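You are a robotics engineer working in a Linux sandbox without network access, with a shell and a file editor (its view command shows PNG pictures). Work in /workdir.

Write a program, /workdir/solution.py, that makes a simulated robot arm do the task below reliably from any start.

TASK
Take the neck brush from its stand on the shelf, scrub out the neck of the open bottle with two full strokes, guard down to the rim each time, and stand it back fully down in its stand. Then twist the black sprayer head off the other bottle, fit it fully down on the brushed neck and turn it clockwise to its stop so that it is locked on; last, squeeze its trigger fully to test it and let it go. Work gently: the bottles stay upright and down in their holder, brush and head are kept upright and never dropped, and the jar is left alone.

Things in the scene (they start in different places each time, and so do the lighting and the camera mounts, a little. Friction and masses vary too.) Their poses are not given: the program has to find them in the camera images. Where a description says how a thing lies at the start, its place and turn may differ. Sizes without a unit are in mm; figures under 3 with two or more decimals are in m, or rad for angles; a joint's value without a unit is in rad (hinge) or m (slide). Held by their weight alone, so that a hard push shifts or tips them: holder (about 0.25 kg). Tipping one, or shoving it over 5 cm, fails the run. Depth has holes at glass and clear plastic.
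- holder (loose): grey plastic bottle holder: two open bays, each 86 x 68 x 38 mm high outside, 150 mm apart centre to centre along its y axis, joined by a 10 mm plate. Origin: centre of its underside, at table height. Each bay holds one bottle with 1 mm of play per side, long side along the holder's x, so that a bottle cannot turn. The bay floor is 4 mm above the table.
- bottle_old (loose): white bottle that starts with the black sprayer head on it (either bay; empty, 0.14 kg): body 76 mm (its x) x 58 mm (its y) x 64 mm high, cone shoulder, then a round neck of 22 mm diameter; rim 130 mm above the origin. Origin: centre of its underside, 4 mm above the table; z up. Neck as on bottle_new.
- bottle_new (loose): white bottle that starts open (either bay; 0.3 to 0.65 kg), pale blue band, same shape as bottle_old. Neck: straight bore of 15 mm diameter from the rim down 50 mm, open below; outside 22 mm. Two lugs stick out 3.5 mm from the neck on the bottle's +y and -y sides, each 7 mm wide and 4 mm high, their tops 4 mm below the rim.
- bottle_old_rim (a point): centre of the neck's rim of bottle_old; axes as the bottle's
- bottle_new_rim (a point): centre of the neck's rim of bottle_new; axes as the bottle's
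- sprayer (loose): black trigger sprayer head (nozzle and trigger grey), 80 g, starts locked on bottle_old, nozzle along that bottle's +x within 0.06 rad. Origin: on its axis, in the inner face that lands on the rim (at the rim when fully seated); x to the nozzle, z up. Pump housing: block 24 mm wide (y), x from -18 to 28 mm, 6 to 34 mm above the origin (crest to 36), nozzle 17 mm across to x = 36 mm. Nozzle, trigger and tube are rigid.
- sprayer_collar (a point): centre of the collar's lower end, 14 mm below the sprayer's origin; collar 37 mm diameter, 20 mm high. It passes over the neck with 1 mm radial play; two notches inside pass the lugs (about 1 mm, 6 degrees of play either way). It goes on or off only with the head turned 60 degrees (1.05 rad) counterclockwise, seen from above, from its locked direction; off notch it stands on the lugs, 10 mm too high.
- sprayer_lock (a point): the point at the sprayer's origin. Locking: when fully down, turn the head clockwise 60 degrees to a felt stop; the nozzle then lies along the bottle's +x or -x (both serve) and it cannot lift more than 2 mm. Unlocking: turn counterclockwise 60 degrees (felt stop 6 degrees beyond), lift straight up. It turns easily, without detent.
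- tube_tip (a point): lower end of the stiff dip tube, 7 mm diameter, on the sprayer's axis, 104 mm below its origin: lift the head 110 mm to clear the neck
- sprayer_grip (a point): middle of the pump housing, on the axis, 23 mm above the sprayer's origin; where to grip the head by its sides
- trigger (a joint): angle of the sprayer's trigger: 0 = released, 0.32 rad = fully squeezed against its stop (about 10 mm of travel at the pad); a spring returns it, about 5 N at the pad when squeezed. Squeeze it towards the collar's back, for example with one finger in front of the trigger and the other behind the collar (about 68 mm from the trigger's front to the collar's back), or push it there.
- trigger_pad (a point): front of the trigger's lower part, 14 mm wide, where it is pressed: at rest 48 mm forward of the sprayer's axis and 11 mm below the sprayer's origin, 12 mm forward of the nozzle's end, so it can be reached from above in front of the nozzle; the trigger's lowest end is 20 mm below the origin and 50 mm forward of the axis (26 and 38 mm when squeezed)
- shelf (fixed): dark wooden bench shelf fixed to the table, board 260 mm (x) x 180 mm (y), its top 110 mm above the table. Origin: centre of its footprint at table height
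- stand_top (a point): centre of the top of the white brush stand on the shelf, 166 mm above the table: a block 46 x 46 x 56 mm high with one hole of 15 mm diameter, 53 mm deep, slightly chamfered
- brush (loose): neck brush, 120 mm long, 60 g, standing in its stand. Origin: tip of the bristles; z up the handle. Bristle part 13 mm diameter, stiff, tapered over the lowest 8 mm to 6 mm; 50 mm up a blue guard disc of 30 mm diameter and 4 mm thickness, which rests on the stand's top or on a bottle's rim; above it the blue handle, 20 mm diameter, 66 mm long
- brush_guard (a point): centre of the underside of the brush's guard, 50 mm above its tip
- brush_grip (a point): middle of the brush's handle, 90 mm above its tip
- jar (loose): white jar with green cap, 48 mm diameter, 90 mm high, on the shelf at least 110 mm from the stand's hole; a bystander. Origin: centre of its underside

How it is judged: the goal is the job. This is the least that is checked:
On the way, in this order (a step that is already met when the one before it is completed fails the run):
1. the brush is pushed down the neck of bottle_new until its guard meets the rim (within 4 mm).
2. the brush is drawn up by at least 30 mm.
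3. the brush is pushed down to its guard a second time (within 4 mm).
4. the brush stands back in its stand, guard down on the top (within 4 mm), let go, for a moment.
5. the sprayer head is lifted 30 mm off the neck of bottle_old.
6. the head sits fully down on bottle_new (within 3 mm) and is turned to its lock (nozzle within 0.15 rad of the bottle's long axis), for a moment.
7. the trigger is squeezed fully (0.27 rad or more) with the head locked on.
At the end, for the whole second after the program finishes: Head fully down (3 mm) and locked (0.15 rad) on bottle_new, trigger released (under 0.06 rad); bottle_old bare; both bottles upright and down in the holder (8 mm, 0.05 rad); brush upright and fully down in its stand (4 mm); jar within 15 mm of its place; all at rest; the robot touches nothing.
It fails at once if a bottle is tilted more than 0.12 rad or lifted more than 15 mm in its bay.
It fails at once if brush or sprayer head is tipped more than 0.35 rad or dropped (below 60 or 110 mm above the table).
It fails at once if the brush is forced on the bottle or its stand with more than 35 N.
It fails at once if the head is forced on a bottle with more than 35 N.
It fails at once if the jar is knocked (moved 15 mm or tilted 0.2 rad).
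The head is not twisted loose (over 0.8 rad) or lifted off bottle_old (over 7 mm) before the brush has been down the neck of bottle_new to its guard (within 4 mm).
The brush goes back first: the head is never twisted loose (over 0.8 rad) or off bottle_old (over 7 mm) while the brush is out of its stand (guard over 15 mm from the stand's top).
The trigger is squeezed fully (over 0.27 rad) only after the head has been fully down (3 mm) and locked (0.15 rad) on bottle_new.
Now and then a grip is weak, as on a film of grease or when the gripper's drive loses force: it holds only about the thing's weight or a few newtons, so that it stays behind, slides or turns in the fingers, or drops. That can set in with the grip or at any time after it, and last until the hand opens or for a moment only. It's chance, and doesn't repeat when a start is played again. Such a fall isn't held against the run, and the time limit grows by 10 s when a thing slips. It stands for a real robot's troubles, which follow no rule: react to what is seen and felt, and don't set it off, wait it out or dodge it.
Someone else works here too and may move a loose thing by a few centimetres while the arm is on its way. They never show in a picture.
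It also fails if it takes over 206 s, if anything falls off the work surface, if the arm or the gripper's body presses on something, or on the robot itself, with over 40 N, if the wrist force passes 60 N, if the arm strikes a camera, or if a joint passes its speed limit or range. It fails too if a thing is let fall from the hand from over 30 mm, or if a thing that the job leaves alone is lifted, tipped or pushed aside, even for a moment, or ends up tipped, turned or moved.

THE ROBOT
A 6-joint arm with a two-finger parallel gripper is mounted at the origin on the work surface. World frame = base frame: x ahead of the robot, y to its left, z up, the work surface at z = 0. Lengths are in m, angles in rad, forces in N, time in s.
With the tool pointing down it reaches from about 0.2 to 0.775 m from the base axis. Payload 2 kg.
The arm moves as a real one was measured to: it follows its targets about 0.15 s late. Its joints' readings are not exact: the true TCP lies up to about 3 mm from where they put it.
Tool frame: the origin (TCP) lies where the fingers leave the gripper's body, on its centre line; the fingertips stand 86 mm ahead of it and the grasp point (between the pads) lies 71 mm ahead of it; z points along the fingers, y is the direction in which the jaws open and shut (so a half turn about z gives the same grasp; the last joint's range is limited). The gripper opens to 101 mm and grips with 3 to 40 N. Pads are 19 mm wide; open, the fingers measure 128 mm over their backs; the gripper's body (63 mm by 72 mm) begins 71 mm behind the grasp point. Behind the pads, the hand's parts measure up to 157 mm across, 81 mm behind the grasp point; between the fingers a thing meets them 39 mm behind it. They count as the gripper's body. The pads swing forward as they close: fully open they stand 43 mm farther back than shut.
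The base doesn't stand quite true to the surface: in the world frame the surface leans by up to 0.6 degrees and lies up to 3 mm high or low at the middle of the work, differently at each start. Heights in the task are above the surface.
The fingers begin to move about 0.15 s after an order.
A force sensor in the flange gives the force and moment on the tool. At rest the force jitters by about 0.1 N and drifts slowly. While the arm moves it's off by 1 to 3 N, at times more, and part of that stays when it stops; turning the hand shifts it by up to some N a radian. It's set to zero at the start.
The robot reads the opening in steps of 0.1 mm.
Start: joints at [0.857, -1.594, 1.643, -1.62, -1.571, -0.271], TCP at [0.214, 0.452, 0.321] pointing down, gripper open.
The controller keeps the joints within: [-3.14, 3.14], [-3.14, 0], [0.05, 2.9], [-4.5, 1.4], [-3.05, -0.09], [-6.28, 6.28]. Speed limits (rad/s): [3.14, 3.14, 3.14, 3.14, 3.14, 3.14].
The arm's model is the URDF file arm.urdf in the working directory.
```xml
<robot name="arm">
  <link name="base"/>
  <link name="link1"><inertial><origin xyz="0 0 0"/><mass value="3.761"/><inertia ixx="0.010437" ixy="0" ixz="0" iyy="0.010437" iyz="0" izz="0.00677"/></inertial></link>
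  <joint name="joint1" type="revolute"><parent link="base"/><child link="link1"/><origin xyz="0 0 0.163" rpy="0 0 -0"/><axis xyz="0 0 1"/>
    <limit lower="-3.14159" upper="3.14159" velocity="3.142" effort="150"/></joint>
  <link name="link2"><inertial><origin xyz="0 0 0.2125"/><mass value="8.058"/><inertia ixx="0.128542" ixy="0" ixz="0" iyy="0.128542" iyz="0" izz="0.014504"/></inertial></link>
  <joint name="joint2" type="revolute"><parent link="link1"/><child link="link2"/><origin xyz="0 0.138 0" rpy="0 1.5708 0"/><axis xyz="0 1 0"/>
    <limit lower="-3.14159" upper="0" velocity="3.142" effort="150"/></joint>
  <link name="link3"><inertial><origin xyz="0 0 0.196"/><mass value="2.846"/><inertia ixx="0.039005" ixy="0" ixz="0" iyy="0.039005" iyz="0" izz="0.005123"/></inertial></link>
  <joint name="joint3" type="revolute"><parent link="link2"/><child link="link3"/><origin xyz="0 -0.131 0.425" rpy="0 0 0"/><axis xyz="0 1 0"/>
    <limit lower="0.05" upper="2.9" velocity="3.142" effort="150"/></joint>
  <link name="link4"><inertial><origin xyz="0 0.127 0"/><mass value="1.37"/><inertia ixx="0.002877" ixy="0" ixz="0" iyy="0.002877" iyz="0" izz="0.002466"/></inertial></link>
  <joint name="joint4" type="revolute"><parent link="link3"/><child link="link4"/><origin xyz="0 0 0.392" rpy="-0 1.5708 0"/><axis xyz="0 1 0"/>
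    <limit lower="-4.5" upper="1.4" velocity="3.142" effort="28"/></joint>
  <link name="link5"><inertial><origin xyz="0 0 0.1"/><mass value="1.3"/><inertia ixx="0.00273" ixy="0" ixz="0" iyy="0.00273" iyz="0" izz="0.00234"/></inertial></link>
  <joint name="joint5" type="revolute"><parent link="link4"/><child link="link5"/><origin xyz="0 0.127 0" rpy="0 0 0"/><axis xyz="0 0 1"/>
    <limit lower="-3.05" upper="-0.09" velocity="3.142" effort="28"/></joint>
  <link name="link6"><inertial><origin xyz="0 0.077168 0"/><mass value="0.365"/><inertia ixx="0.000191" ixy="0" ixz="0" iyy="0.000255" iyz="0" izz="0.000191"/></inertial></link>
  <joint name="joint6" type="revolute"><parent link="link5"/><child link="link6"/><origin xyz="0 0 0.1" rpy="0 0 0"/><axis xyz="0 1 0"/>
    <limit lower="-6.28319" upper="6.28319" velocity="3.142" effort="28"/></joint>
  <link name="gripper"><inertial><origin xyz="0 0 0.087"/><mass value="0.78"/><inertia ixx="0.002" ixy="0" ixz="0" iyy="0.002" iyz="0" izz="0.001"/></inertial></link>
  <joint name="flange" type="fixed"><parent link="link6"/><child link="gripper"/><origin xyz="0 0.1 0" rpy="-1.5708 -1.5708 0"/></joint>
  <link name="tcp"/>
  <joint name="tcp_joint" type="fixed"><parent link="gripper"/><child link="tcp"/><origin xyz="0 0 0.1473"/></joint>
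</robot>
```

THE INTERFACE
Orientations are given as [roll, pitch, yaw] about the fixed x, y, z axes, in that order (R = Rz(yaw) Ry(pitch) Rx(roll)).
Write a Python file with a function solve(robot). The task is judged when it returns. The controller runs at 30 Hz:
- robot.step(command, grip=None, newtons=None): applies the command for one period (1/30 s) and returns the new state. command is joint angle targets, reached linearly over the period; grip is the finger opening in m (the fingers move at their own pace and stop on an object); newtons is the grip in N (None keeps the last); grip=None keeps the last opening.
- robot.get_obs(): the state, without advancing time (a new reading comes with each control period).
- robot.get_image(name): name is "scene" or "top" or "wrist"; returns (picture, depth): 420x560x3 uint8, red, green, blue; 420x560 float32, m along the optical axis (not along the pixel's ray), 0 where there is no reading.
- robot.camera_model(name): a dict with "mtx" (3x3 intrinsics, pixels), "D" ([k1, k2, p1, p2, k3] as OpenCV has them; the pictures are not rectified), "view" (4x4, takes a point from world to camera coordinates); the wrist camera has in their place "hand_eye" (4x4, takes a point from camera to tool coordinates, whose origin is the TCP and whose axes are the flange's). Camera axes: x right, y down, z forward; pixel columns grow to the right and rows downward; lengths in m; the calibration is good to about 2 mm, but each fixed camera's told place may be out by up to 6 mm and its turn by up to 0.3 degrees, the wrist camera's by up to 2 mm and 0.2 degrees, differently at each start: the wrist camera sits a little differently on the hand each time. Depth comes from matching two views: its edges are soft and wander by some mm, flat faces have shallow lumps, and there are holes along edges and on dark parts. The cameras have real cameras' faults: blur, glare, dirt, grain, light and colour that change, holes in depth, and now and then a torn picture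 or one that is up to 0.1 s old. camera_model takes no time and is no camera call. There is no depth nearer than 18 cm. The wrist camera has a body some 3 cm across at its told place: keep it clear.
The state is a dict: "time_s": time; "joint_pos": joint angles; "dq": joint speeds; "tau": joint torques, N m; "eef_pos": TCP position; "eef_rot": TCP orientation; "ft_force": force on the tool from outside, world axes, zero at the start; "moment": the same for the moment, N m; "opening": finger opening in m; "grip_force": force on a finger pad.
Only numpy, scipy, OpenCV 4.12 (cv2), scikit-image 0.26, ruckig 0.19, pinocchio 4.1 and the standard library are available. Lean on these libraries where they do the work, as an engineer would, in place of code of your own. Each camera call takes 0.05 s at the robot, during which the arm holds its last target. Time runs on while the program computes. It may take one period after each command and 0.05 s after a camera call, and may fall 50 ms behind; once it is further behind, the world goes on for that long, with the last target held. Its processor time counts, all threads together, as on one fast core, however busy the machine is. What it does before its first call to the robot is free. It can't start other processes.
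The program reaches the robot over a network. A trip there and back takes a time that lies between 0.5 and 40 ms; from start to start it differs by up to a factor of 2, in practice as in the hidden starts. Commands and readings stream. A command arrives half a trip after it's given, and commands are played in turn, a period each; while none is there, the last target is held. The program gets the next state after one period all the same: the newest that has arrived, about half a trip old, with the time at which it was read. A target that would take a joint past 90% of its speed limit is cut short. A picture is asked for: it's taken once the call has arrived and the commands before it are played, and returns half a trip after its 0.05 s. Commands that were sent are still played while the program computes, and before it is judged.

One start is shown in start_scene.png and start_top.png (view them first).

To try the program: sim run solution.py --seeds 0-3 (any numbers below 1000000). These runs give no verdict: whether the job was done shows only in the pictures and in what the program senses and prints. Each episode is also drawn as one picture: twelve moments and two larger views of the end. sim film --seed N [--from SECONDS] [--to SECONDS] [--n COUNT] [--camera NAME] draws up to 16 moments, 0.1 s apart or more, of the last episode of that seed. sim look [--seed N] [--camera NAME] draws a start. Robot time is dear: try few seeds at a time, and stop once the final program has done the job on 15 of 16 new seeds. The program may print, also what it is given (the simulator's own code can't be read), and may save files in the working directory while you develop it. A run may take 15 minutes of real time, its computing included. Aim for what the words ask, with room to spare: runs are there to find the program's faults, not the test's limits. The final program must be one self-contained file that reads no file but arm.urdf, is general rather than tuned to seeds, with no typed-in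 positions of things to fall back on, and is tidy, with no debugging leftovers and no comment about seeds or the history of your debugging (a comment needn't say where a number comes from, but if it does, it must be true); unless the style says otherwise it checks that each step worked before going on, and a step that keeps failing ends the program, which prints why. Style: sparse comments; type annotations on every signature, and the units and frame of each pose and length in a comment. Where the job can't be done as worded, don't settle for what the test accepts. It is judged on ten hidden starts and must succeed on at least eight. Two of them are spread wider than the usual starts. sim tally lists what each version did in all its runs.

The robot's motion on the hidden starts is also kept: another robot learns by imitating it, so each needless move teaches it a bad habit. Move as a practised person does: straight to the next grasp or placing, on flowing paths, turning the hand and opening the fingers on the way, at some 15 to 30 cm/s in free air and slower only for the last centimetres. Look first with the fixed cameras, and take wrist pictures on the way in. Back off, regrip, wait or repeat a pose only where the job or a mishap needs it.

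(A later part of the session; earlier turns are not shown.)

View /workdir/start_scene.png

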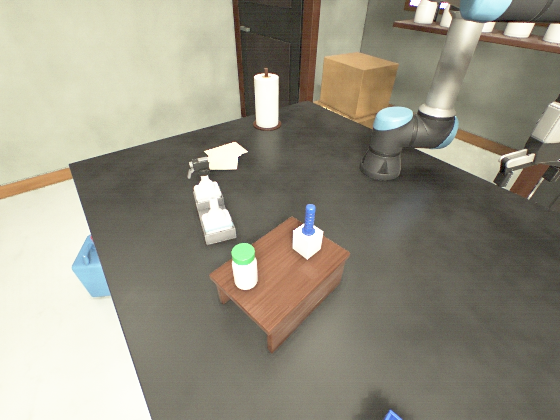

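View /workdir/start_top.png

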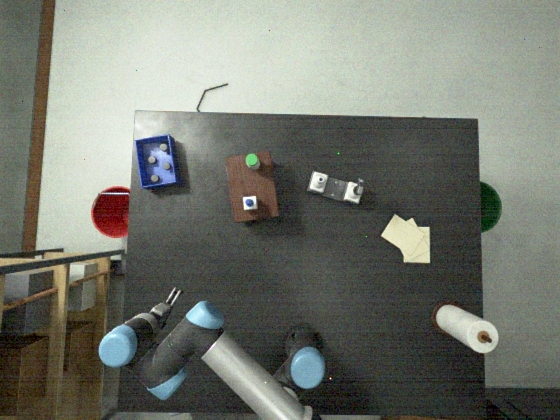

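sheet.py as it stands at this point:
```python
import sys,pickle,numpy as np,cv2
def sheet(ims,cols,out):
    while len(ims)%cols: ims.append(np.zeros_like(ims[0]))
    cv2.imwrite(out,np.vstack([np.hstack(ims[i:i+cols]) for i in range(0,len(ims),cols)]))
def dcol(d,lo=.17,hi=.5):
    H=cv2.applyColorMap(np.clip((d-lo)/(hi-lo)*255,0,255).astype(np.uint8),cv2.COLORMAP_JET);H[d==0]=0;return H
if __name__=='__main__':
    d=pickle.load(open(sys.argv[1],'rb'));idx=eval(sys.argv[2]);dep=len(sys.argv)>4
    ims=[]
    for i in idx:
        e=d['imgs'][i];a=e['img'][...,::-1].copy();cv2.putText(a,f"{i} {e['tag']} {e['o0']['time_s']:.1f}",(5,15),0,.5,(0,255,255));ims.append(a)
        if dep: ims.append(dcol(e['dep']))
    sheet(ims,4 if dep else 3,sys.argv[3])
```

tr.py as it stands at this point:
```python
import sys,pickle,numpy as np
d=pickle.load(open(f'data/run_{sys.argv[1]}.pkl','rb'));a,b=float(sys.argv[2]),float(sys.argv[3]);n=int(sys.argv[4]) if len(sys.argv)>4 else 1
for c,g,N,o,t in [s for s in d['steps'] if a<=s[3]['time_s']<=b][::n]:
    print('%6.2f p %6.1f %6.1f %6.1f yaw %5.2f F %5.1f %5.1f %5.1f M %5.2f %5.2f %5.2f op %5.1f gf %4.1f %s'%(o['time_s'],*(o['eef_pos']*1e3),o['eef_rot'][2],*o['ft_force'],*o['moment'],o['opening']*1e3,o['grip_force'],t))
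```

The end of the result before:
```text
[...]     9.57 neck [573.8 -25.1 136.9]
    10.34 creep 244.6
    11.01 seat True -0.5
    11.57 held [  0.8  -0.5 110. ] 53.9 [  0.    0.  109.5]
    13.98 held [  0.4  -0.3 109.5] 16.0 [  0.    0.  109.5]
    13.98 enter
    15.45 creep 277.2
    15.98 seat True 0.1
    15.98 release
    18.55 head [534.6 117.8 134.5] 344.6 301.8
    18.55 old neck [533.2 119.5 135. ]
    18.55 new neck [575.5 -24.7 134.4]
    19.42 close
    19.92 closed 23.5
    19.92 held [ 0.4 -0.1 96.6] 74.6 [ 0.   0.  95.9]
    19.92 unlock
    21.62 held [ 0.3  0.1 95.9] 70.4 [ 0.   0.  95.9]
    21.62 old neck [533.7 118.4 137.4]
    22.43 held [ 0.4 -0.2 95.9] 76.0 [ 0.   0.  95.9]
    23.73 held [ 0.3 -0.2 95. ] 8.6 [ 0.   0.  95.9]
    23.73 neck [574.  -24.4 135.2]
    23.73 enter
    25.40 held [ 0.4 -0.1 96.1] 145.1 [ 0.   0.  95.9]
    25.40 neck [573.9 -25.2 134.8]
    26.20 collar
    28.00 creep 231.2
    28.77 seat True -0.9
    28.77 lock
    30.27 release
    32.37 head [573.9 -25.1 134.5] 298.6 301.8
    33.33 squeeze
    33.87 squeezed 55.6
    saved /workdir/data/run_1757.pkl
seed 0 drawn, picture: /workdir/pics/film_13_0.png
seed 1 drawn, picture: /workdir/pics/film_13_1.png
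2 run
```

```bash
cd /workdir; python3 sheet.py data/run_7510.pkl "[4,5,6,7,12,13,14,15]" v.png d; python3 - <<'E'
import pickle,cv2,numpy as np
from sheet import sheet
ims=[]
for f in('7510','1757'):
    d=pickle.load(open(f'data/run_{f}.pkl','rb'))
    for e in d['imgs'][-3:]: ims.append(cv2.resize(cv2.normalize(e['img'][110:350,160:430,::-1],None,0,255,cv2.NORM_MINMAX),None,fx=2.2,fy=2.2,interpolation=cv2.INTER_CUBIC))
sheet(ims,3,'v2.png')
E
python3 tr.py 7510 7.3 9.2; python3 tr.py 7510 27 31.2 3;python3 tr.py 7510 33.5 35;python3 tr.py 1757 33.2 34.3; sim film --seed 0 --from 33.6 --to 34.8 --n 6 --camera wrist
```

View /workdir/v.png

View /workdir/v2.png

```text
  7.31 p  564.3 -101.6  294.6 yaw  2.88 F  -7.6  -6.6  -0.6 M -0.23  0.25 -0.03 op  19.4 gf 12.3 enter
  7.34 p  564.3 -101.7  293.2 yaw  2.88 F  -7.5  -7.0  -0.5 M -0.20  0.27 -0.05 op  19.4 gf 12.3 enter
  7.38 p  564.3 -101.6  291.9 yaw  2.88 F  -7.3  -6.3  -0.4 M -0.19  0.27 -0.02 op  19.4 gf 12.3 enter
  7.41 p  564.3 -101.6  290.6 yaw  2.88 F  -8.4  -6.3  -0.1 M -0.21  0.25 -0.04 op  19.4 gf 12.3 enter
  7.44 p  564.3 -101.6  289.2 yaw  2.88 F  -8.3  -6.1  -0.8 M -0.22  0.25 -0.02 op  19.4 gf 12.3 enter
  7.47 p  564.3 -101.7  287.8 yaw  2.88 F  -7.7  -6.2  -0.6 M -0.21  0.24 -0.05 op  19.4 gf 12.3 enter
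  7.51 p  564.3 -101.6  286.5 yaw  2.88 F  -8.1  -5.7  -0.4 M -0.18  0.26 -0.05 op  19.4 gf 12.3 enter
  7.54 p  564.4 -101.7  285.0 yaw  2.88 F  -7.6  -5.3  -0.1 M -0.21  0.27 -0.03 op  19.4 gf 12.3 enter
  7.58 p  564.4 -101.6  283.2 yaw  2.88 F  -7.6  -5.9  -0.5 M -0.21  0.27 -0.03 op  19.4 gf 12.3 enter
  7.61 p  564.4 -101.7  281.0 yaw  2.88 F  -8.0  -6.2  -0.3 M -0.22  0.26 -0.02 op  19.4 gf 12.3 enter
  7.64 p  564.4 -101.7  278.3 yaw  2.88 F  -8.0  -6.4  -0.1 M -0.21  0.28 -0.03 op  19.4 gf 12.3 enter
  7.67 p  564.4 -101.7  275.3 yaw  2.88 F  -8.8  -6.2  -0.1 M -0.21  0.28 -0.03 op  19.4 gf 12.3 enter
  7.71 p  564.4 -101.7  272.0 yaw  2.88 F  -8.3  -5.7  -0.3 M -0.21  0.26 -0.03 op  19.4 gf 12.3 enter
  7.74 p  564.4 -101.7  268.4 yaw  2.88 F  -8.2  -5.8  -0.1 M -0.19  0.27 -0.04 op  19.4 gf 12.3 enter
  7.78 p  564.4 -101.6  264.8 yaw  2.88 F  -8.1  -5.8  -0.5 M -0.20  0.25 -0.02 op  19.4 gf 12.3 enter
  7.81 p  564.4 -101.7  261.3 yaw  2.88 F  -7.4  -6.2  -1.1 M -0.23  0.27 -0.03 op  19.4 gf 12.3 enter
  7.84 p  564.3 -101.7  258.2 yaw  2.88 F  -7.6  -6.2  -0.5 M -0.20  0.26 -0.04 op  19.4 gf 12.3 enter
  7.88 p  564.3 -101.6  255.6 yaw  2.88 F  -7.7  -5.7  -0.8 M -0.22  0.26 -0.04 op  19.4 gf 12.3 enter
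  7.91 p  564.3 -101.6  253.5 yaw  2.88 F  -8.0  -5.7  -0.6 M -0.19  0.26 -0.04 op  19.4 gf 12.3 enter
  7.94 p  564.3 -101.6  252.0 yaw  2.88 F  -8.2  -6.1  -0.7 M -0.21  0.26 -0.04 op  19.4 gf 12.3 enter
  7.97 p  564.3 -101.6  250.9 yaw  2.88 F  -8.5  -6.7  -0.9 M -0.22  0.26 -0.05 op  19.4 gf 12.3 enter
  8.01 p  564.3 -101.6  250.2 yaw  2.88 F  -8.3  -6.6  -0.4 M -0.21  0.27 -0.05 op  19.4 gf 12.3 enter
  8.04 p  564.3 -101.6  249.7 yaw  2.88 F  -8.2  -6.0  -0.6 M -0.19  0.26 -0.03 op  19.4 gf 12.3 creep
  8.07 p  564.3 -101.6  249.3 yaw  2.88 F  -7.6  -5.8  -0.4 M -0.20  0.26 -0.03 op  19.4 gf 12.3 creep
  8.11 p  564.3 -101.6  249.1 yaw  2.88 F  -7.6  -6.3  -0.4 M -0.21  0.26 -0.04 op  19.4 gf 12.3 creep
  8.14 p  564.3 -101.7  249.0 yaw  2.88 F  -8.0  -6.3   0.1 M -0.22  0.27 -0.04 op  19.4 gf 12.3 creep
  8.18 p  564.3 -101.6  248.8 yaw  2.88 F  -7.8  -6.0  -0.2 M -0.22  0.26 -0.02 op  19.4 gf 12.3 creep
  8.21 p  564.3 -101.6  248.6 yaw  2.88 F  -8.1  -6.1   0.1 M -0.22  0.27 -0.05 op  19.4 gf 12.3 creep
  8.24 p  564.3 -101.6  248.4 yaw  2.88 F  -8.1  -6.3   0.1 M -0.21  0.26 -0.02 op  19.4 gf 12.3 creep
  8.28 p  564.3 -101.6  248.2 yaw  2.88 F  -7.8  -6.2  -0.4 M -0.23  0.27 -0.05 op  19.4 gf 12.3 creep
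  8.31 p  564.3 -101.6  248.1 yaw  2.88 F  -8.3  -6.5   0.1 M -0.20  0.27 -0.04 op  19.4 gf 12.3 creep
  8.34 p  564.3 -101.6  247.9 yaw  2.88 F  -8.3  -6.3   0.5 M -0.22  0.27 -0.05 op  19.4 gf 12.3 creep
  8.38 p  564.3 -101.6  247.8 yaw  2.88 F  -8.0  -6.6  -0.7 M -0.23  0.28 -0.05 op  19.4 gf 12.3 creep
  8.41 p  564.3 -101.6  247.6 yaw  2.88 F  -8.3  -6.6   0.0 M -0.22  0.28 -0.02 op  19.4 gf 12.3 creep
  8.44 p  564.3 -101.6  247.5 yaw  2.88 F  -8.6  -6.3  -0.1 M -0.21  0.25 -0.04 op  19.4 gf 12.3 creep
  8.47 p  564.3 -101.6  247.3 yaw  2.88 F  -8.1  -6.6   0.2 M -0.21  0.27 -0.02 op  19.4 gf 12.3 creep
  8.51 p  564.3 -101.6  247.1 yaw  2.88 F  -8.0  -6.0  -0.3 M -0.21  0.25 -0.03 op  19.4 gf 12.3 creep
  8.54 p  564.3 -101.6  246.9 yaw  2.88 F  -7.8  -6.3  -0.1 M -0.21  0.26 -0.04 op  19.4 gf 12.3 creep
  8.57 p  564.3 -101.6  246.8 yaw  2.88 F  -8.0  -6.6  -0.3 M -0.21  0.28 -0.04 op  19.4 gf 12.3 creep
  8.61 p  564.3 -101.6  246.7 yaw  2.88 F  -8.1  -6.7  -0.3 M -0.20  0.26 -0.04 op  19.4 gf 12.3 creep
  8.64 p  564.3 -101.6  246.4 yaw  2.88 F  -8.6  -6.6   1.1 M -0.18  0.33 -0.01 op  19.4 gf 12.4 creep
  8.68 p  564.3 -101.6  246.4 yaw  2.88 F  -8.9  -6.3   3.2 M -0.12  0.54 -0.02 op  19.4 gf 12.7 creep
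  8.71 p  564.4 -101.7  246.4 yaw  2.88 F  -9.2  -6.3   5.1 M -0.03  0.68 -0.04 op  19.4 gf 12.8 creep
  8.74 p  564.4 -101.6  246.3 yaw  2.88 F  -9.9  -6.0   6.8 M  0.03  0.84 -0.04 op  19.4 gf 13.0 seat True
  8.78 p  564.4 -101.7  246.3 yaw  2.88 F  -9.4  -5.8   7.4 M  0.05  0.93 -0.03 op  19.4 gf 13.1 seat True
  8.81 p  564.4 -101.7  246.3 yaw  2.88 F  -8.9  -6.3   4.7 M -0.10  0.59 -0.04 op  19.4 gf 12.8 seat True
  8.84 p  564.3 -101.7  246.4 yaw  2.88 F  -8.5  -6.3   1.7 M -0.17  0.43 -0.02 op  19.4 gf 12.5 seat True
  8.88 p  564.3 -101.6  246.5 yaw  2.88 F  -8.1  -6.6  -1.2 M -0.18  0.26 -0.03 op  19.4 gf 12.3 seat True
  8.91 p  564.3 -101.6  247.0 yaw  2.88 F  -8.1  -6.8  -0.8 M -0.19  0.26 -0.03 op  19.4 gf 12.3 seat True
  8.94 p  564.2 -101.6  247.8 yaw  2.88 F  -8.4  -6.8  -1.4 M -0.20  0.28 -0.04 op  19.4 gf 12.3 seat True
  8.97 p  564.2 -101.6  249.3 yaw  2.88 F  -8.0  -7.5  -1.0 M -0.23  0.25 -0.03 op  19.4 gf 12.3 seat True
  9.01 p  564.2 -101.6  251.4 yaw  2.88 F  -8.2  -6.6  -1.1 M -0.22  0.28 -0.04 op  19.4 gf 12.3 seat True
  9.04 p  564.3 -101.6  254.0 yaw  2.88 F  -8.4  -6.7  -1.2 M -0.20  0.27 -0.03 op  19.4 gf 12.3 seat True
  9.07 p  564.3 -101.6  257.0 yaw  2.88 F  -8.2  -7.0  -1.1 M -0.21  0.26 -0.02 op  19.4 gf 12.3 seat True
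  9.11 p  564.3 -101.6  260.4 yaw  2.88 F  -8.6  -6.8  -1.5 M -0.21  0.26 -0.03 op  19.4 gf 12.3 seat True
  9.14 p  564.3 -101.7  264.0 yaw  2.88 F  -7.5  -6.2  -0.6 M -0.18  0.26 -0.03 op  19.4 gf 12.3 seat True
  9.18 p  564.4 -101.6  267.8 yaw  2.88 F  -8.0  -6.5  -0.8 M -0.20  0.25 -0.04 op  19.4 gf 12.3 seat True
 27.01 p  564.2 -102.0  249.0 yaw -2.40 F  -4.8 -12.3  -0.3 M -0.38  0.18 -0.09 op  23.5 gf 16.3 collar
 27.11 p  564.2 -102.0  248.1 yaw -2.40 F  -4.4 -11.8  -0.7 M -0.39  0.16 -0.09 op  23.5 gf 16.3 collar
 27.21 p  564.2 -102.0  247.3 yaw -2.40 F  -5.3 -11.9  -0.7 M -0.39  0.16 -0.08 op  23.5 gf 16.3 collar
 27.31 p  564.2 -102.0  246.5 yaw -2.40 F  -4.6 -12.1  -1.0 M -0.40  0.15 -0.07 op  23.5 gf 16.3 collar
 27.41 p  564.2 -102.0  245.7 yaw -2.40 F  -4.8 -12.2  -0.2 M -0.41  0.13 -0.09 op  23.5 gf 16.3 collar
 27.51 p  564.2 -102.0  244.9 yaw -2.40 F  -4.3 -11.3   0.0 M -0.41  0.16 -0.09 op  23.5 gf 16.3 collar
 27.61 p  564.2 -102.0  244.1 yaw -2.40 F  -5.1 -11.8  -0.3 M -0.39  0.16 -0.09 op  23.5 gf 16.3 collar
 27.71 p  564.2 -102.0  243.3 yaw -2.40 F  -5.3 -11.7  -0.1 M -0.39  0.15 -0.10 op  23.5 gf 16.3 collar
 27.81 p  564.2 -102.0  242.5 yaw -2.40 F  -4.8 -11.9  -0.2 M -0.42  0.17 -0.10 op  23.5 gf 16.3 collar
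 27.91 p  564.2 -102.0  241.7 yaw -2.40 F  -4.9 -12.3  -0.5 M -0.40  0.16 -0.10 op  23.5 gf 16.3 collar
 28.01 p  564.2 -102.0  240.9 yaw -2.40 F  -5.3 -12.4  -0.5 M -0.40  0.16 -0.11 op  23.5 gf 16.3 collar
 28.11 p  564.2 -101.9  240.1 yaw -2.40 F  -5.1 -12.0  -0.7 M -0.41  0.17 -0.10 op  23.5 gf 16.3 collar
 28.21 p  564.2 -101.9  239.3 yaw -2.40 F  -5.0 -11.4  -0.7 M -0.41  0.17 -0.10 op  23.5 gf 16.3 collar
 28.31 p  564.2 -102.0  238.5 yaw -2.40 F  -5.2 -12.0  -0.5 M -0.39  0.16 -0.09 op  23.5 gf 16.3 collar
 28.41 p  564.2 -102.0  237.3 yaw -2.40 F  -4.9 -12.2  -0.1 M -0.40  0.16 -0.09 op  23.5 gf 16.3 collar
 28.51 p  564.2 -102.0  236.0 yaw -2.40 F  -4.9 -12.2  -0.5 M -0.41  0.14 -0.09 op  23.5 gf 16.3 collar
 28.61 p  564.2 -102.0  235.4 yaw -2.40 F  -4.8 -12.1  -0.8 M -0.40  0.16 -0.09 op  23.5 gf 16.3 creep
 28.71 p  564.2 -101.9  235.0 yaw -2.40 F  -4.6 -11.8  -0.8 M -0.40  0.16 -0.09 op  23.5 gf 16.3 creep
 28.81 p  564.2 -101.9  234.5 yaw -2.40 F  -4.7 -11.5  -0.2 M -0.38  0.14 -0.08 op  23.5 gf 16.3 creep
 28.91 p  564.2 -102.0  234.0 yaw -2.40 F  -5.0 -11.7  -0.4 M -0.40  0.16 -0.11 op  23.5 gf 16.3 creep
 29.01 p  564.2 -102.0  233.5 yaw -2.40 F  -4.5 -11.6  -0.3 M -0.41  0.15 -0.10 op  23.5 gf 16.3 creep
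 29.11 p  564.2 -101.9  233.0 yaw -2.40 F  -5.0 -12.2  -0.2 M -0.41  0.16 -0.10 op  23.5 gf 16.3 creep
 29.21 p  564.2 -102.0  232.5 yaw -2.40 F  -4.9 -12.2  -0.6 M -0.40  0.16 -0.08 op  23.5 gf 16.3 creep
 29.31 p  564.2 -101.9  232.2 yaw -2.40 F  -6.3 -11.5   4.8 M -0.24  0.59 -0.08 op  23.5 gf 17.0 creep
 29.41 p  564.3 -102.0  232.2 yaw -2.40 F  -6.4 -11.9   5.5 M -0.22  0.64 -0.08 op  23.5 gf 17.1 lock
 29.51 p  564.3 -102.0  232.3 yaw -2.40 F  -5.7 -11.5   1.7 M -0.38  0.28 -0.09 op  23.5 gf 16.6 lock
 29.61 p  564.3 -102.0  232.3 yaw -2.42 F  -5.6 -11.1   0.7 M -0.35  0.29 -0.08 op  23.5 gf 16.6 lock
 29.71 p  564.2 -102.0  232.3 yaw -2.48 F  -5.5 -11.4   0.8 M -0.34  0.31 -0.08 op  23.5 gf 16.6 lock
 29.81 p  564.3 -102.0  232.3 yaw -2.58 F  -6.4  -9.9   1.6 M -0.31  0.35 -0.09 op  23.5 gf 16.6 lock
 29.91 p  564.2 -102.0  232.3 yaw -2.70 F  -6.1 -10.2   0.2 M -0.30  0.36 -0.08 op  23.5 gf 16.6 lock
 30.01 p  564.3 -101.9  232.3 yaw -2.84 F  -6.9  -9.6   0.6 M -0.27  0.33 -0.08 op  23.5 gf 16.6 lock
 30.11 p  564.2 -102.0  232.3 yaw -2.99 F  -8.6  -9.3   1.7 M -0.24  0.38 -0.06 op  23.5 gf 16.6 lock
 30.21 p  564.2 -102.0  232.3 yaw -3.14 F  -8.4  -8.9   1.6 M -0.19  0.37 -0.05 op  23.5 gf 16.6 lock
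 30.31 p  564.2 -102.0  232.3 yaw  3.02 F  -7.7  -7.0   1.3 M -0.17  0.37 -0.03 op  23.5 gf 16.6 lock
 30.41 p  564.3 -101.9  232.3 yaw  2.93 F  -7.6  -6.9   1.2 M -0.16  0.37 -0.04 op  23.5 gf 16.6 lock
 30.51 p  564.3 -102.0  232.3 yaw  2.87 F  -8.5  -6.2   0.8 M -0.14  0.35 -0.05 op  23.5 gf 16.6 lock
 30.61 p  564.3 -101.9  232.3 yaw  2.85 F  -7.7  -6.2   0.9 M -0.14  0.18 -0.03 op  23.5 gf 16.5 lock
 30.71 p  564.3 -102.0  232.3 yaw  2.84 F  -7.7  -5.9   0.7 M -0.17  0.12 -0.02 op  23.5 gf 16.5 lock
 30.81 p  564.3 -101.9  232.3 yaw  2.84 F  -7.9  -5.8   1.3 M -0.16  0.10 -0.01 op  23.5 gf 16.5 lock
 30.91 p  564.3 -102.0  232.3 yaw  2.84 F  -7.9  -5.9   1.2 M -0.15  0.12 -0.02 op  23.5 gf 16.5 release
 31.01 p  564.3 -102.0  232.2 yaw  2.84 F  -7.8  -6.0   0.5 M -0.19  0.27 -0.05 op  26.5 gf  0.0 release
 31.11 p  564.2 -102.0  232.2 yaw  2.84 F  -7.9  -6.2   0.6 M -0.20  0.28 -0.03 op  39.0 gf  0.0 release
 33.52 p  574.6 -105.0  248.1 yaw  1.30 F  -2.0   0.2   0.4 M  0.02  0.04 -0.00 op  84.0 gf  0.0 head
 33.55 p  574.6 -105.0  244.1 yaw  1.30 F  -1.3  -0.3   0.3 M  0.01  0.03 -0.01 op  84.0 gf  0.0 head
 33.58 p  574.5 -105.0  240.2 yaw  1.30 F  -1.4   0.0   0.4 M  0.02  0.04  0.01 op  84.0 gf  0.0 head
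 33.62 p  574.5 -104.9  236.2 yaw  1.30 F  -0.6   1.1  -0.3 M  0.03  0.04  0.00 op  84.0 gf  0.0 head
 33.65 p  574.5 -104.9  232.2 yaw  1.30 F  -0.2   0.2   0.6 M  0.02  0.03  0.01 op  84.0 gf  0.0 head
 33.68 p  574.5 -104.9  228.2 yaw  1.30 F  -0.7   0.2   1.0 M  0.00  0.03  0.00 op  84.0 gf  0.0 head
 33.72 p  574.5 -104.9  224.2 yaw  1.30 F  -1.2   0.6  -0.0 M  0.03  0.05  0.00 op  84.0 gf  0.0 head
 33.75 p  574.5 -104.9  220.3 yaw  1.30 F  -0.7  -0.3  -0.8 M  0.02  0.04  0.02 op  84.0 gf  0.0 head
 33.78 p  574.5 -104.9  216.6 yaw  1.30 F  -0.8  -0.5   0.2 M  0.02  0.04 -0.00 op  84.0 gf  0.0 head
 33.82 p  574.4 -104.9  213.1 yaw  1.30 F   0.2  -0.1   0.6 M  0.03  0.03 -0.00 op  84.0 gf  0.0 head
 33.85 p  574.4 -104.9  210.2 yaw  1.30 F  -0.6  -0.8   0.3 M -0.01  0.04  0.02 op  84.0 gf  0.0 head
 33.88 p  574.3 -104.9  207.8 yaw  1.30 F  -1.1  -0.6  -0.0 M  0.02  0.04  0.02 op  84.0 gf  0.0 head
 33.92 p  574.3 -104.9  206.0 yaw  1.30 F  -1.3  -0.3   0.6 M  0.02  0.05  0.02 op  84.0 gf  0.0 squeeze
 33.95 p  574.3 -104.9  204.7 yaw  1.30 F  -1.4  -0.1   0.3 M  0.02  0.03  0.02 op  84.0 gf  0.0 squeeze
 33.98 p  574.3 -104.9  203.9 yaw  1.30 F  -1.2   0.1   0.1 M  0.02  0.04  0.01 op  84.0 gf  0.0 squeeze
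 34.02 p  574.3 -104.9  203.4 yaw  1.30 F  -1.8   0.3   0.4 M  0.04  0.05  0.02 op  84.0 gf  0.0 squeeze
 34.05 p  574.3 -104.9  203.0 yaw  1.30 F  -1.4   0.2   0.2 M  0.03  0.02  0.00 op  84.0 gf  0.0 squeeze
 34.08 p  574.4 -104.9  202.8 yaw  1.30 F  -0.7   0.3  -0.0 M  0.03  0.01  0.01 op  81.1 gf  0.0 squeeze
 34.12 p  574.4 -104.9  202.7 yaw  1.30 F  -1.1   0.3  -0.0 M  0.01  0.02 -0.00 op  77.0 gf  0.0 squeeze
 34.15 p  574.4 -104.9  202.6 yaw  1.30 F  -0.7   0.3  -0.1 M  0.02  0.01  0.01 op  72.7 gf  0.0 squeeze
 34.18 p  574.4 -104.9  202.6 yaw  1.30 F  -1.3   0.5  -0.1 M  0.02  0.02  0.02 op  68.4 gf  0.1 squeeze
 34.22 p  574.5 -104.9  202.6 yaw  1.30 F   0.4   0.2   0.0 M -0.01 -0.63  0.04 op  64.2 gf  0.9 squeeze
 34.25 p  574.5 -104.9  202.7 yaw  1.30 F  -2.0  -0.2   0.6 M  0.00  0.16 -0.00 op  60.0 gf  5.3 squeeze
 34.28 p  574.4 -104.9  202.6 yaw  1.30 F  -6.1   1.7   9.5 M  0.46  1.65  0.00 op  56.2 gf  8.0 squeeze
 34.32 p  574.3 -104.9  202.7 yaw  1.30 F  -2.2   1.6   6.4 M  0.48  0.49 -0.00 op  54.7 gf  9.7 squeeze
 34.35 p  574.4 -104.9  202.8 yaw  1.30 F  -3.1   1.2   5.3 M  0.37  0.88 -0.00 op  54.7 gf  9.8 squeeze
 34.38 p  574.4 -104.9  202.9 yaw  1.30 F  -3.2   1.1   5.7 M  0.35  0.82  0.02 op  54.7 gf  9.8 squeeze
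 34.42 p  574.4 -104.8  202.8 yaw  1.30 F  -3.6   1.1   5.5 M  0.34  0.82  0.01 op  54.7 gf  9.8 squeeze
 34.52 p  574.4 -104.9  202.9 yaw  1.30 F  -3.1   1.0   5.4 M  0.35  0.80 -0.00 op  54.7 gf  9.8 squeezed
 34.55 p  574.4 -104.9  202.9 yaw  1.30 F  -3.1   1.1   5.4 M  0.36  0.82  0.01 op  54.7 gf  9.8 squeezed
 34.58 p  574.4 -104.8  202.8 yaw  1.30 F  -3.1   0.9   5.2 M  0.37  0.82  0.00 op  54.7 gf  9.8 squeezed
 34.62 p  574.4 -104.8  202.8 yaw  1.30 F  -3.1   1.3   5.3 M  0.37  0.83  0.01 op  54.7 gf  9.8 squeezed
 34.65 p  574.4 -104.9  202.9 yaw  1.30 F  -3.2   1.0   5.7 M  0.35  0.81 -0.00 op  54.7 gf  9.8 squeezed
 34.68 p  574.4 -104.9  202.7 yaw  1.30 F  -1.1  -0.2  -0.2 M  0.03  0.05 -0.00 op  57.8 gf  3.0 squeezed
 34.72 p  574.5 -104.9  202.6 yaw  1.30 F  -0.1   0.0   0.7 M -0.01 -0.40  0.02 op  61.8 gf  0.8 squeezed
 34.75 p  574.5 -104.9  202.6 yaw  1.30 F  -0.9   0.3   0.7 M  0.01 -0.00  0.01 op  66.0 gf  0.0 squeezed
 34.78 p  574.4 -104.9  202.5 yaw  1.30 F  -1.0   0.2   0.3 M  0.01  0.07  0.01 op  70.3 gf  0.0 squeezed
 34.82 p  574.4 -104.9  202.5 yaw  1.30 F  -1.5   0.0   0.5 M  0.02  0.05  0.00 op  74.5 gf  0.0 squeezed
 34.85 p  574.4 -104.9  202.5 yaw  1.30 F  -1.1   0.1   0.2 M  0.03  0.05 -0.01 op  78.7 gf  0.0 squeezed
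 34.88 p  574.4 -104.9  202.4 yaw  1.30 F  -1.4   0.3   0.4 M  0.02  0.04 -0.00 op  82.7 gf  0.0 squeezed
 34.92 p  574.4 -104.9  202.5 yaw  1.30 F  -1.1   0.1   0.2 M  0.01  0.03  0.01 op  83.9 gf  0.0 squeezed
 34.95 p  574.4 -104.9  202.5 yaw  1.30 F  -1.1  -0.1   0.1 M  0.02  0.02 -0.00 op  84.0 gf  0.0 squeezed
 34.98 p  574.4 -104.9  202.6 yaw  1.30 F  -1.2   0.1  -0.1 M  0.02  0.02 -0.01 op  84.0 gf  0.0 squeezed
 33.20 p  584.5  -21.9  218.1 yaw  1.87 F   2.1   2.6   0.4 M  0.05  0.01 -0.03 op  84.0 gf  0.0 head
 33.23 p  584.5  -21.9  214.3 yaw  1.87 F   1.7   2.6   0.9 M  0.04 -0.01 -0.03 op  84.0 gf  0.0 head
 33.27 p  584.4  -21.9  211.0 yaw  1.87 F   3.2   2.6   0.2 M  0.03 -0.03 -0.04 op  84.0 gf  0.0 head
 33.30 p  584.4  -21.9  208.0 yaw  1.87 F   2.5   2.9   0.5 M  0.03 -0.03 -0.03 op  84.0 gf  0.0 head
 33.33 p  584.3  -21.9  205.6 yaw  1.87 F   2.0   2.6   0.2 M  0.03 -0.01 -0.03 op  84.0 gf  0.0 head
 33.37 p  584.3  -21.9  203.8 yaw  1.87 F   1.6   2.8  -0.3 M  0.05 -0.01 -0.04 op  84.0 gf  0.0 squeeze
 33.40 p  584.3  -21.9  202.5 yaw  1.87 F   1.5   2.6  -0.6 M  0.03 -0.02 -0.04 op  84.0 gf  0.0 squeeze
 33.43 p  584.4  -21.9  201.7 yaw  1.87 F   1.5   3.3   0.3 M  0.02 -0.03 -0.03 op  84.0 gf  0.0 squeeze
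 33.47 p  584.3  -21.9  201.2 yaw  1.87 F   1.8   3.3   0.2 M  0.03 -0.02 -0.02 op  84.0 gf  0.0 squeeze
 33.50 p  584.4  -21.9  200.8 yaw  1.87 F   1.6   3.1   0.4 M  0.03 -0.03 -0.01 op  84.0 gf  0.0 squeeze
 33.53 p  584.4  -21.9  200.6 yaw  1.87 F   1.2   3.4  -0.4 M  0.03 -0.04 -0.03 op  81.1 gf  0.0 squeeze
 33.57 p  584.4  -21.9  200.5 yaw  1.87 F   1.2   3.2   0.2 M  0.02 -0.02 -0.02 op  77.0 gf  0.0 squeeze
 33.60 p  584.4  -21.9  200.5 yaw  1.87 F   1.4   3.0  -0.1 M  0.04 -0.03 -0.02 op  72.7 gf  0.0 squeeze
 33.63 p  584.4  -21.9  200.4 yaw  1.87 F   1.6   2.5   0.2 M  0.01 -0.02 -0.02 op  68.4 gf  0.0 squeeze
 33.67 p  584.4  -21.9  200.3 yaw  1.87 F   3.9   4.5  -0.2 M  0.43 -0.73  0.00 op  64.2 gf  1.1 squeeze
 33.70 p  584.5  -21.9  200.4 yaw  1.87 F   0.8   2.9   2.1 M -0.08  0.20 -0.02 op  60.2 gf  5.0 squeeze
 33.73 p  584.4  -22.0  200.6 yaw  1.87 F  -4.2   2.3  10.8 M -0.23  1.88 -0.03 op  57.1 gf  7.6 squeeze
 33.77 p  584.4  -22.0  200.7 yaw  1.87 F  -0.8   2.8   7.0 M -0.16  0.99 -0.04 op  55.7 gf  8.2 squeeze
 33.80 p  584.4  -22.0  200.8 yaw  1.87 F  -0.9   2.5   7.2 M -0.18  1.05 -0.02 op  55.6 gf  8.2 squeeze
 33.83 p  584.4  -22.1  200.8 yaw  1.87 F  -1.1   2.6   6.7 M -0.18  1.04 -0.02 op  55.6 gf  8.1 squeeze
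 33.87 p  584.4  -22.0  200.8 yaw  1.87 F  -1.2   2.6   6.6 M -0.18  1.03 -0.03 op  55.6 gf  8.1 squeeze
 33.97 p  584.4  -22.0  200.8 yaw  1.87 F  -1.1   2.3   6.8 M -0.18  1.04 -0.02 op  55.6 gf  8.1 squeezed
 34.00 p  584.4  -22.0  200.8 yaw  1.87 F  -1.0   2.7   7.1 M -0.19  1.05 -0.02 op  55.6 gf  8.1 squeezed
 34.03 p  584.4  -22.0  200.8 yaw  1.87 F  -0.8   2.8   6.5 M -0.17  1.04 -0.03 op  55.6 gf  8.1 squeezed
 34.07 p  584.4  -22.0  200.8 yaw  1.87 F  -1.1   2.3   7.0 M -0.18  1.02 -0.02 op  55.6 gf  8.1 squeezed
 34.10 p  584.4  -22.0  200.8 yaw  1.87 F  -1.4   2.9   6.8 M -0.19  1.02 -0.01 op  55.6 gf  8.1 squeezed
 34.13 p  584.5  -22.0  200.7 yaw  1.87 F   1.8   3.0  -0.3 M  0.04 -0.01 -0.01 op  58.6 gf  2.7 squeezed
 34.17 p  584.4  -21.9  200.4 yaw  1.87 F   3.0   3.7  -0.0 M  0.23 -0.44 -0.01 op  62.7 gf  0.8 squeezed
 34.20 p  584.5  -21.8  200.4 yaw  1.87 F   1.2   3.0   0.3 M  0.01  0.01 -0.03 op  66.9 gf  0.0 squeezed
 34.23 p  584.4  -21.9  200.3 yaw  1.87 F   1.4   2.9   0.6 M  0.03  0.02 -0.03 op  71.1 gf  0.0 squeezed
 34.27 p  584.4  -21.9  200.3 yaw  1.87 F   1.5   3.2   0.5 M  0.04  0.02 -0.02 op  75.4 gf  0.0 squeezed
 34.30 p  584.4  -21.9  200.3 yaw  1.87 F   1.4   3.0   0.6 M  0.04 -0.00 -0.03 op  79.6 gf  0.0 squeezed
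picture: /workdir/pics/part_1_0.png
```

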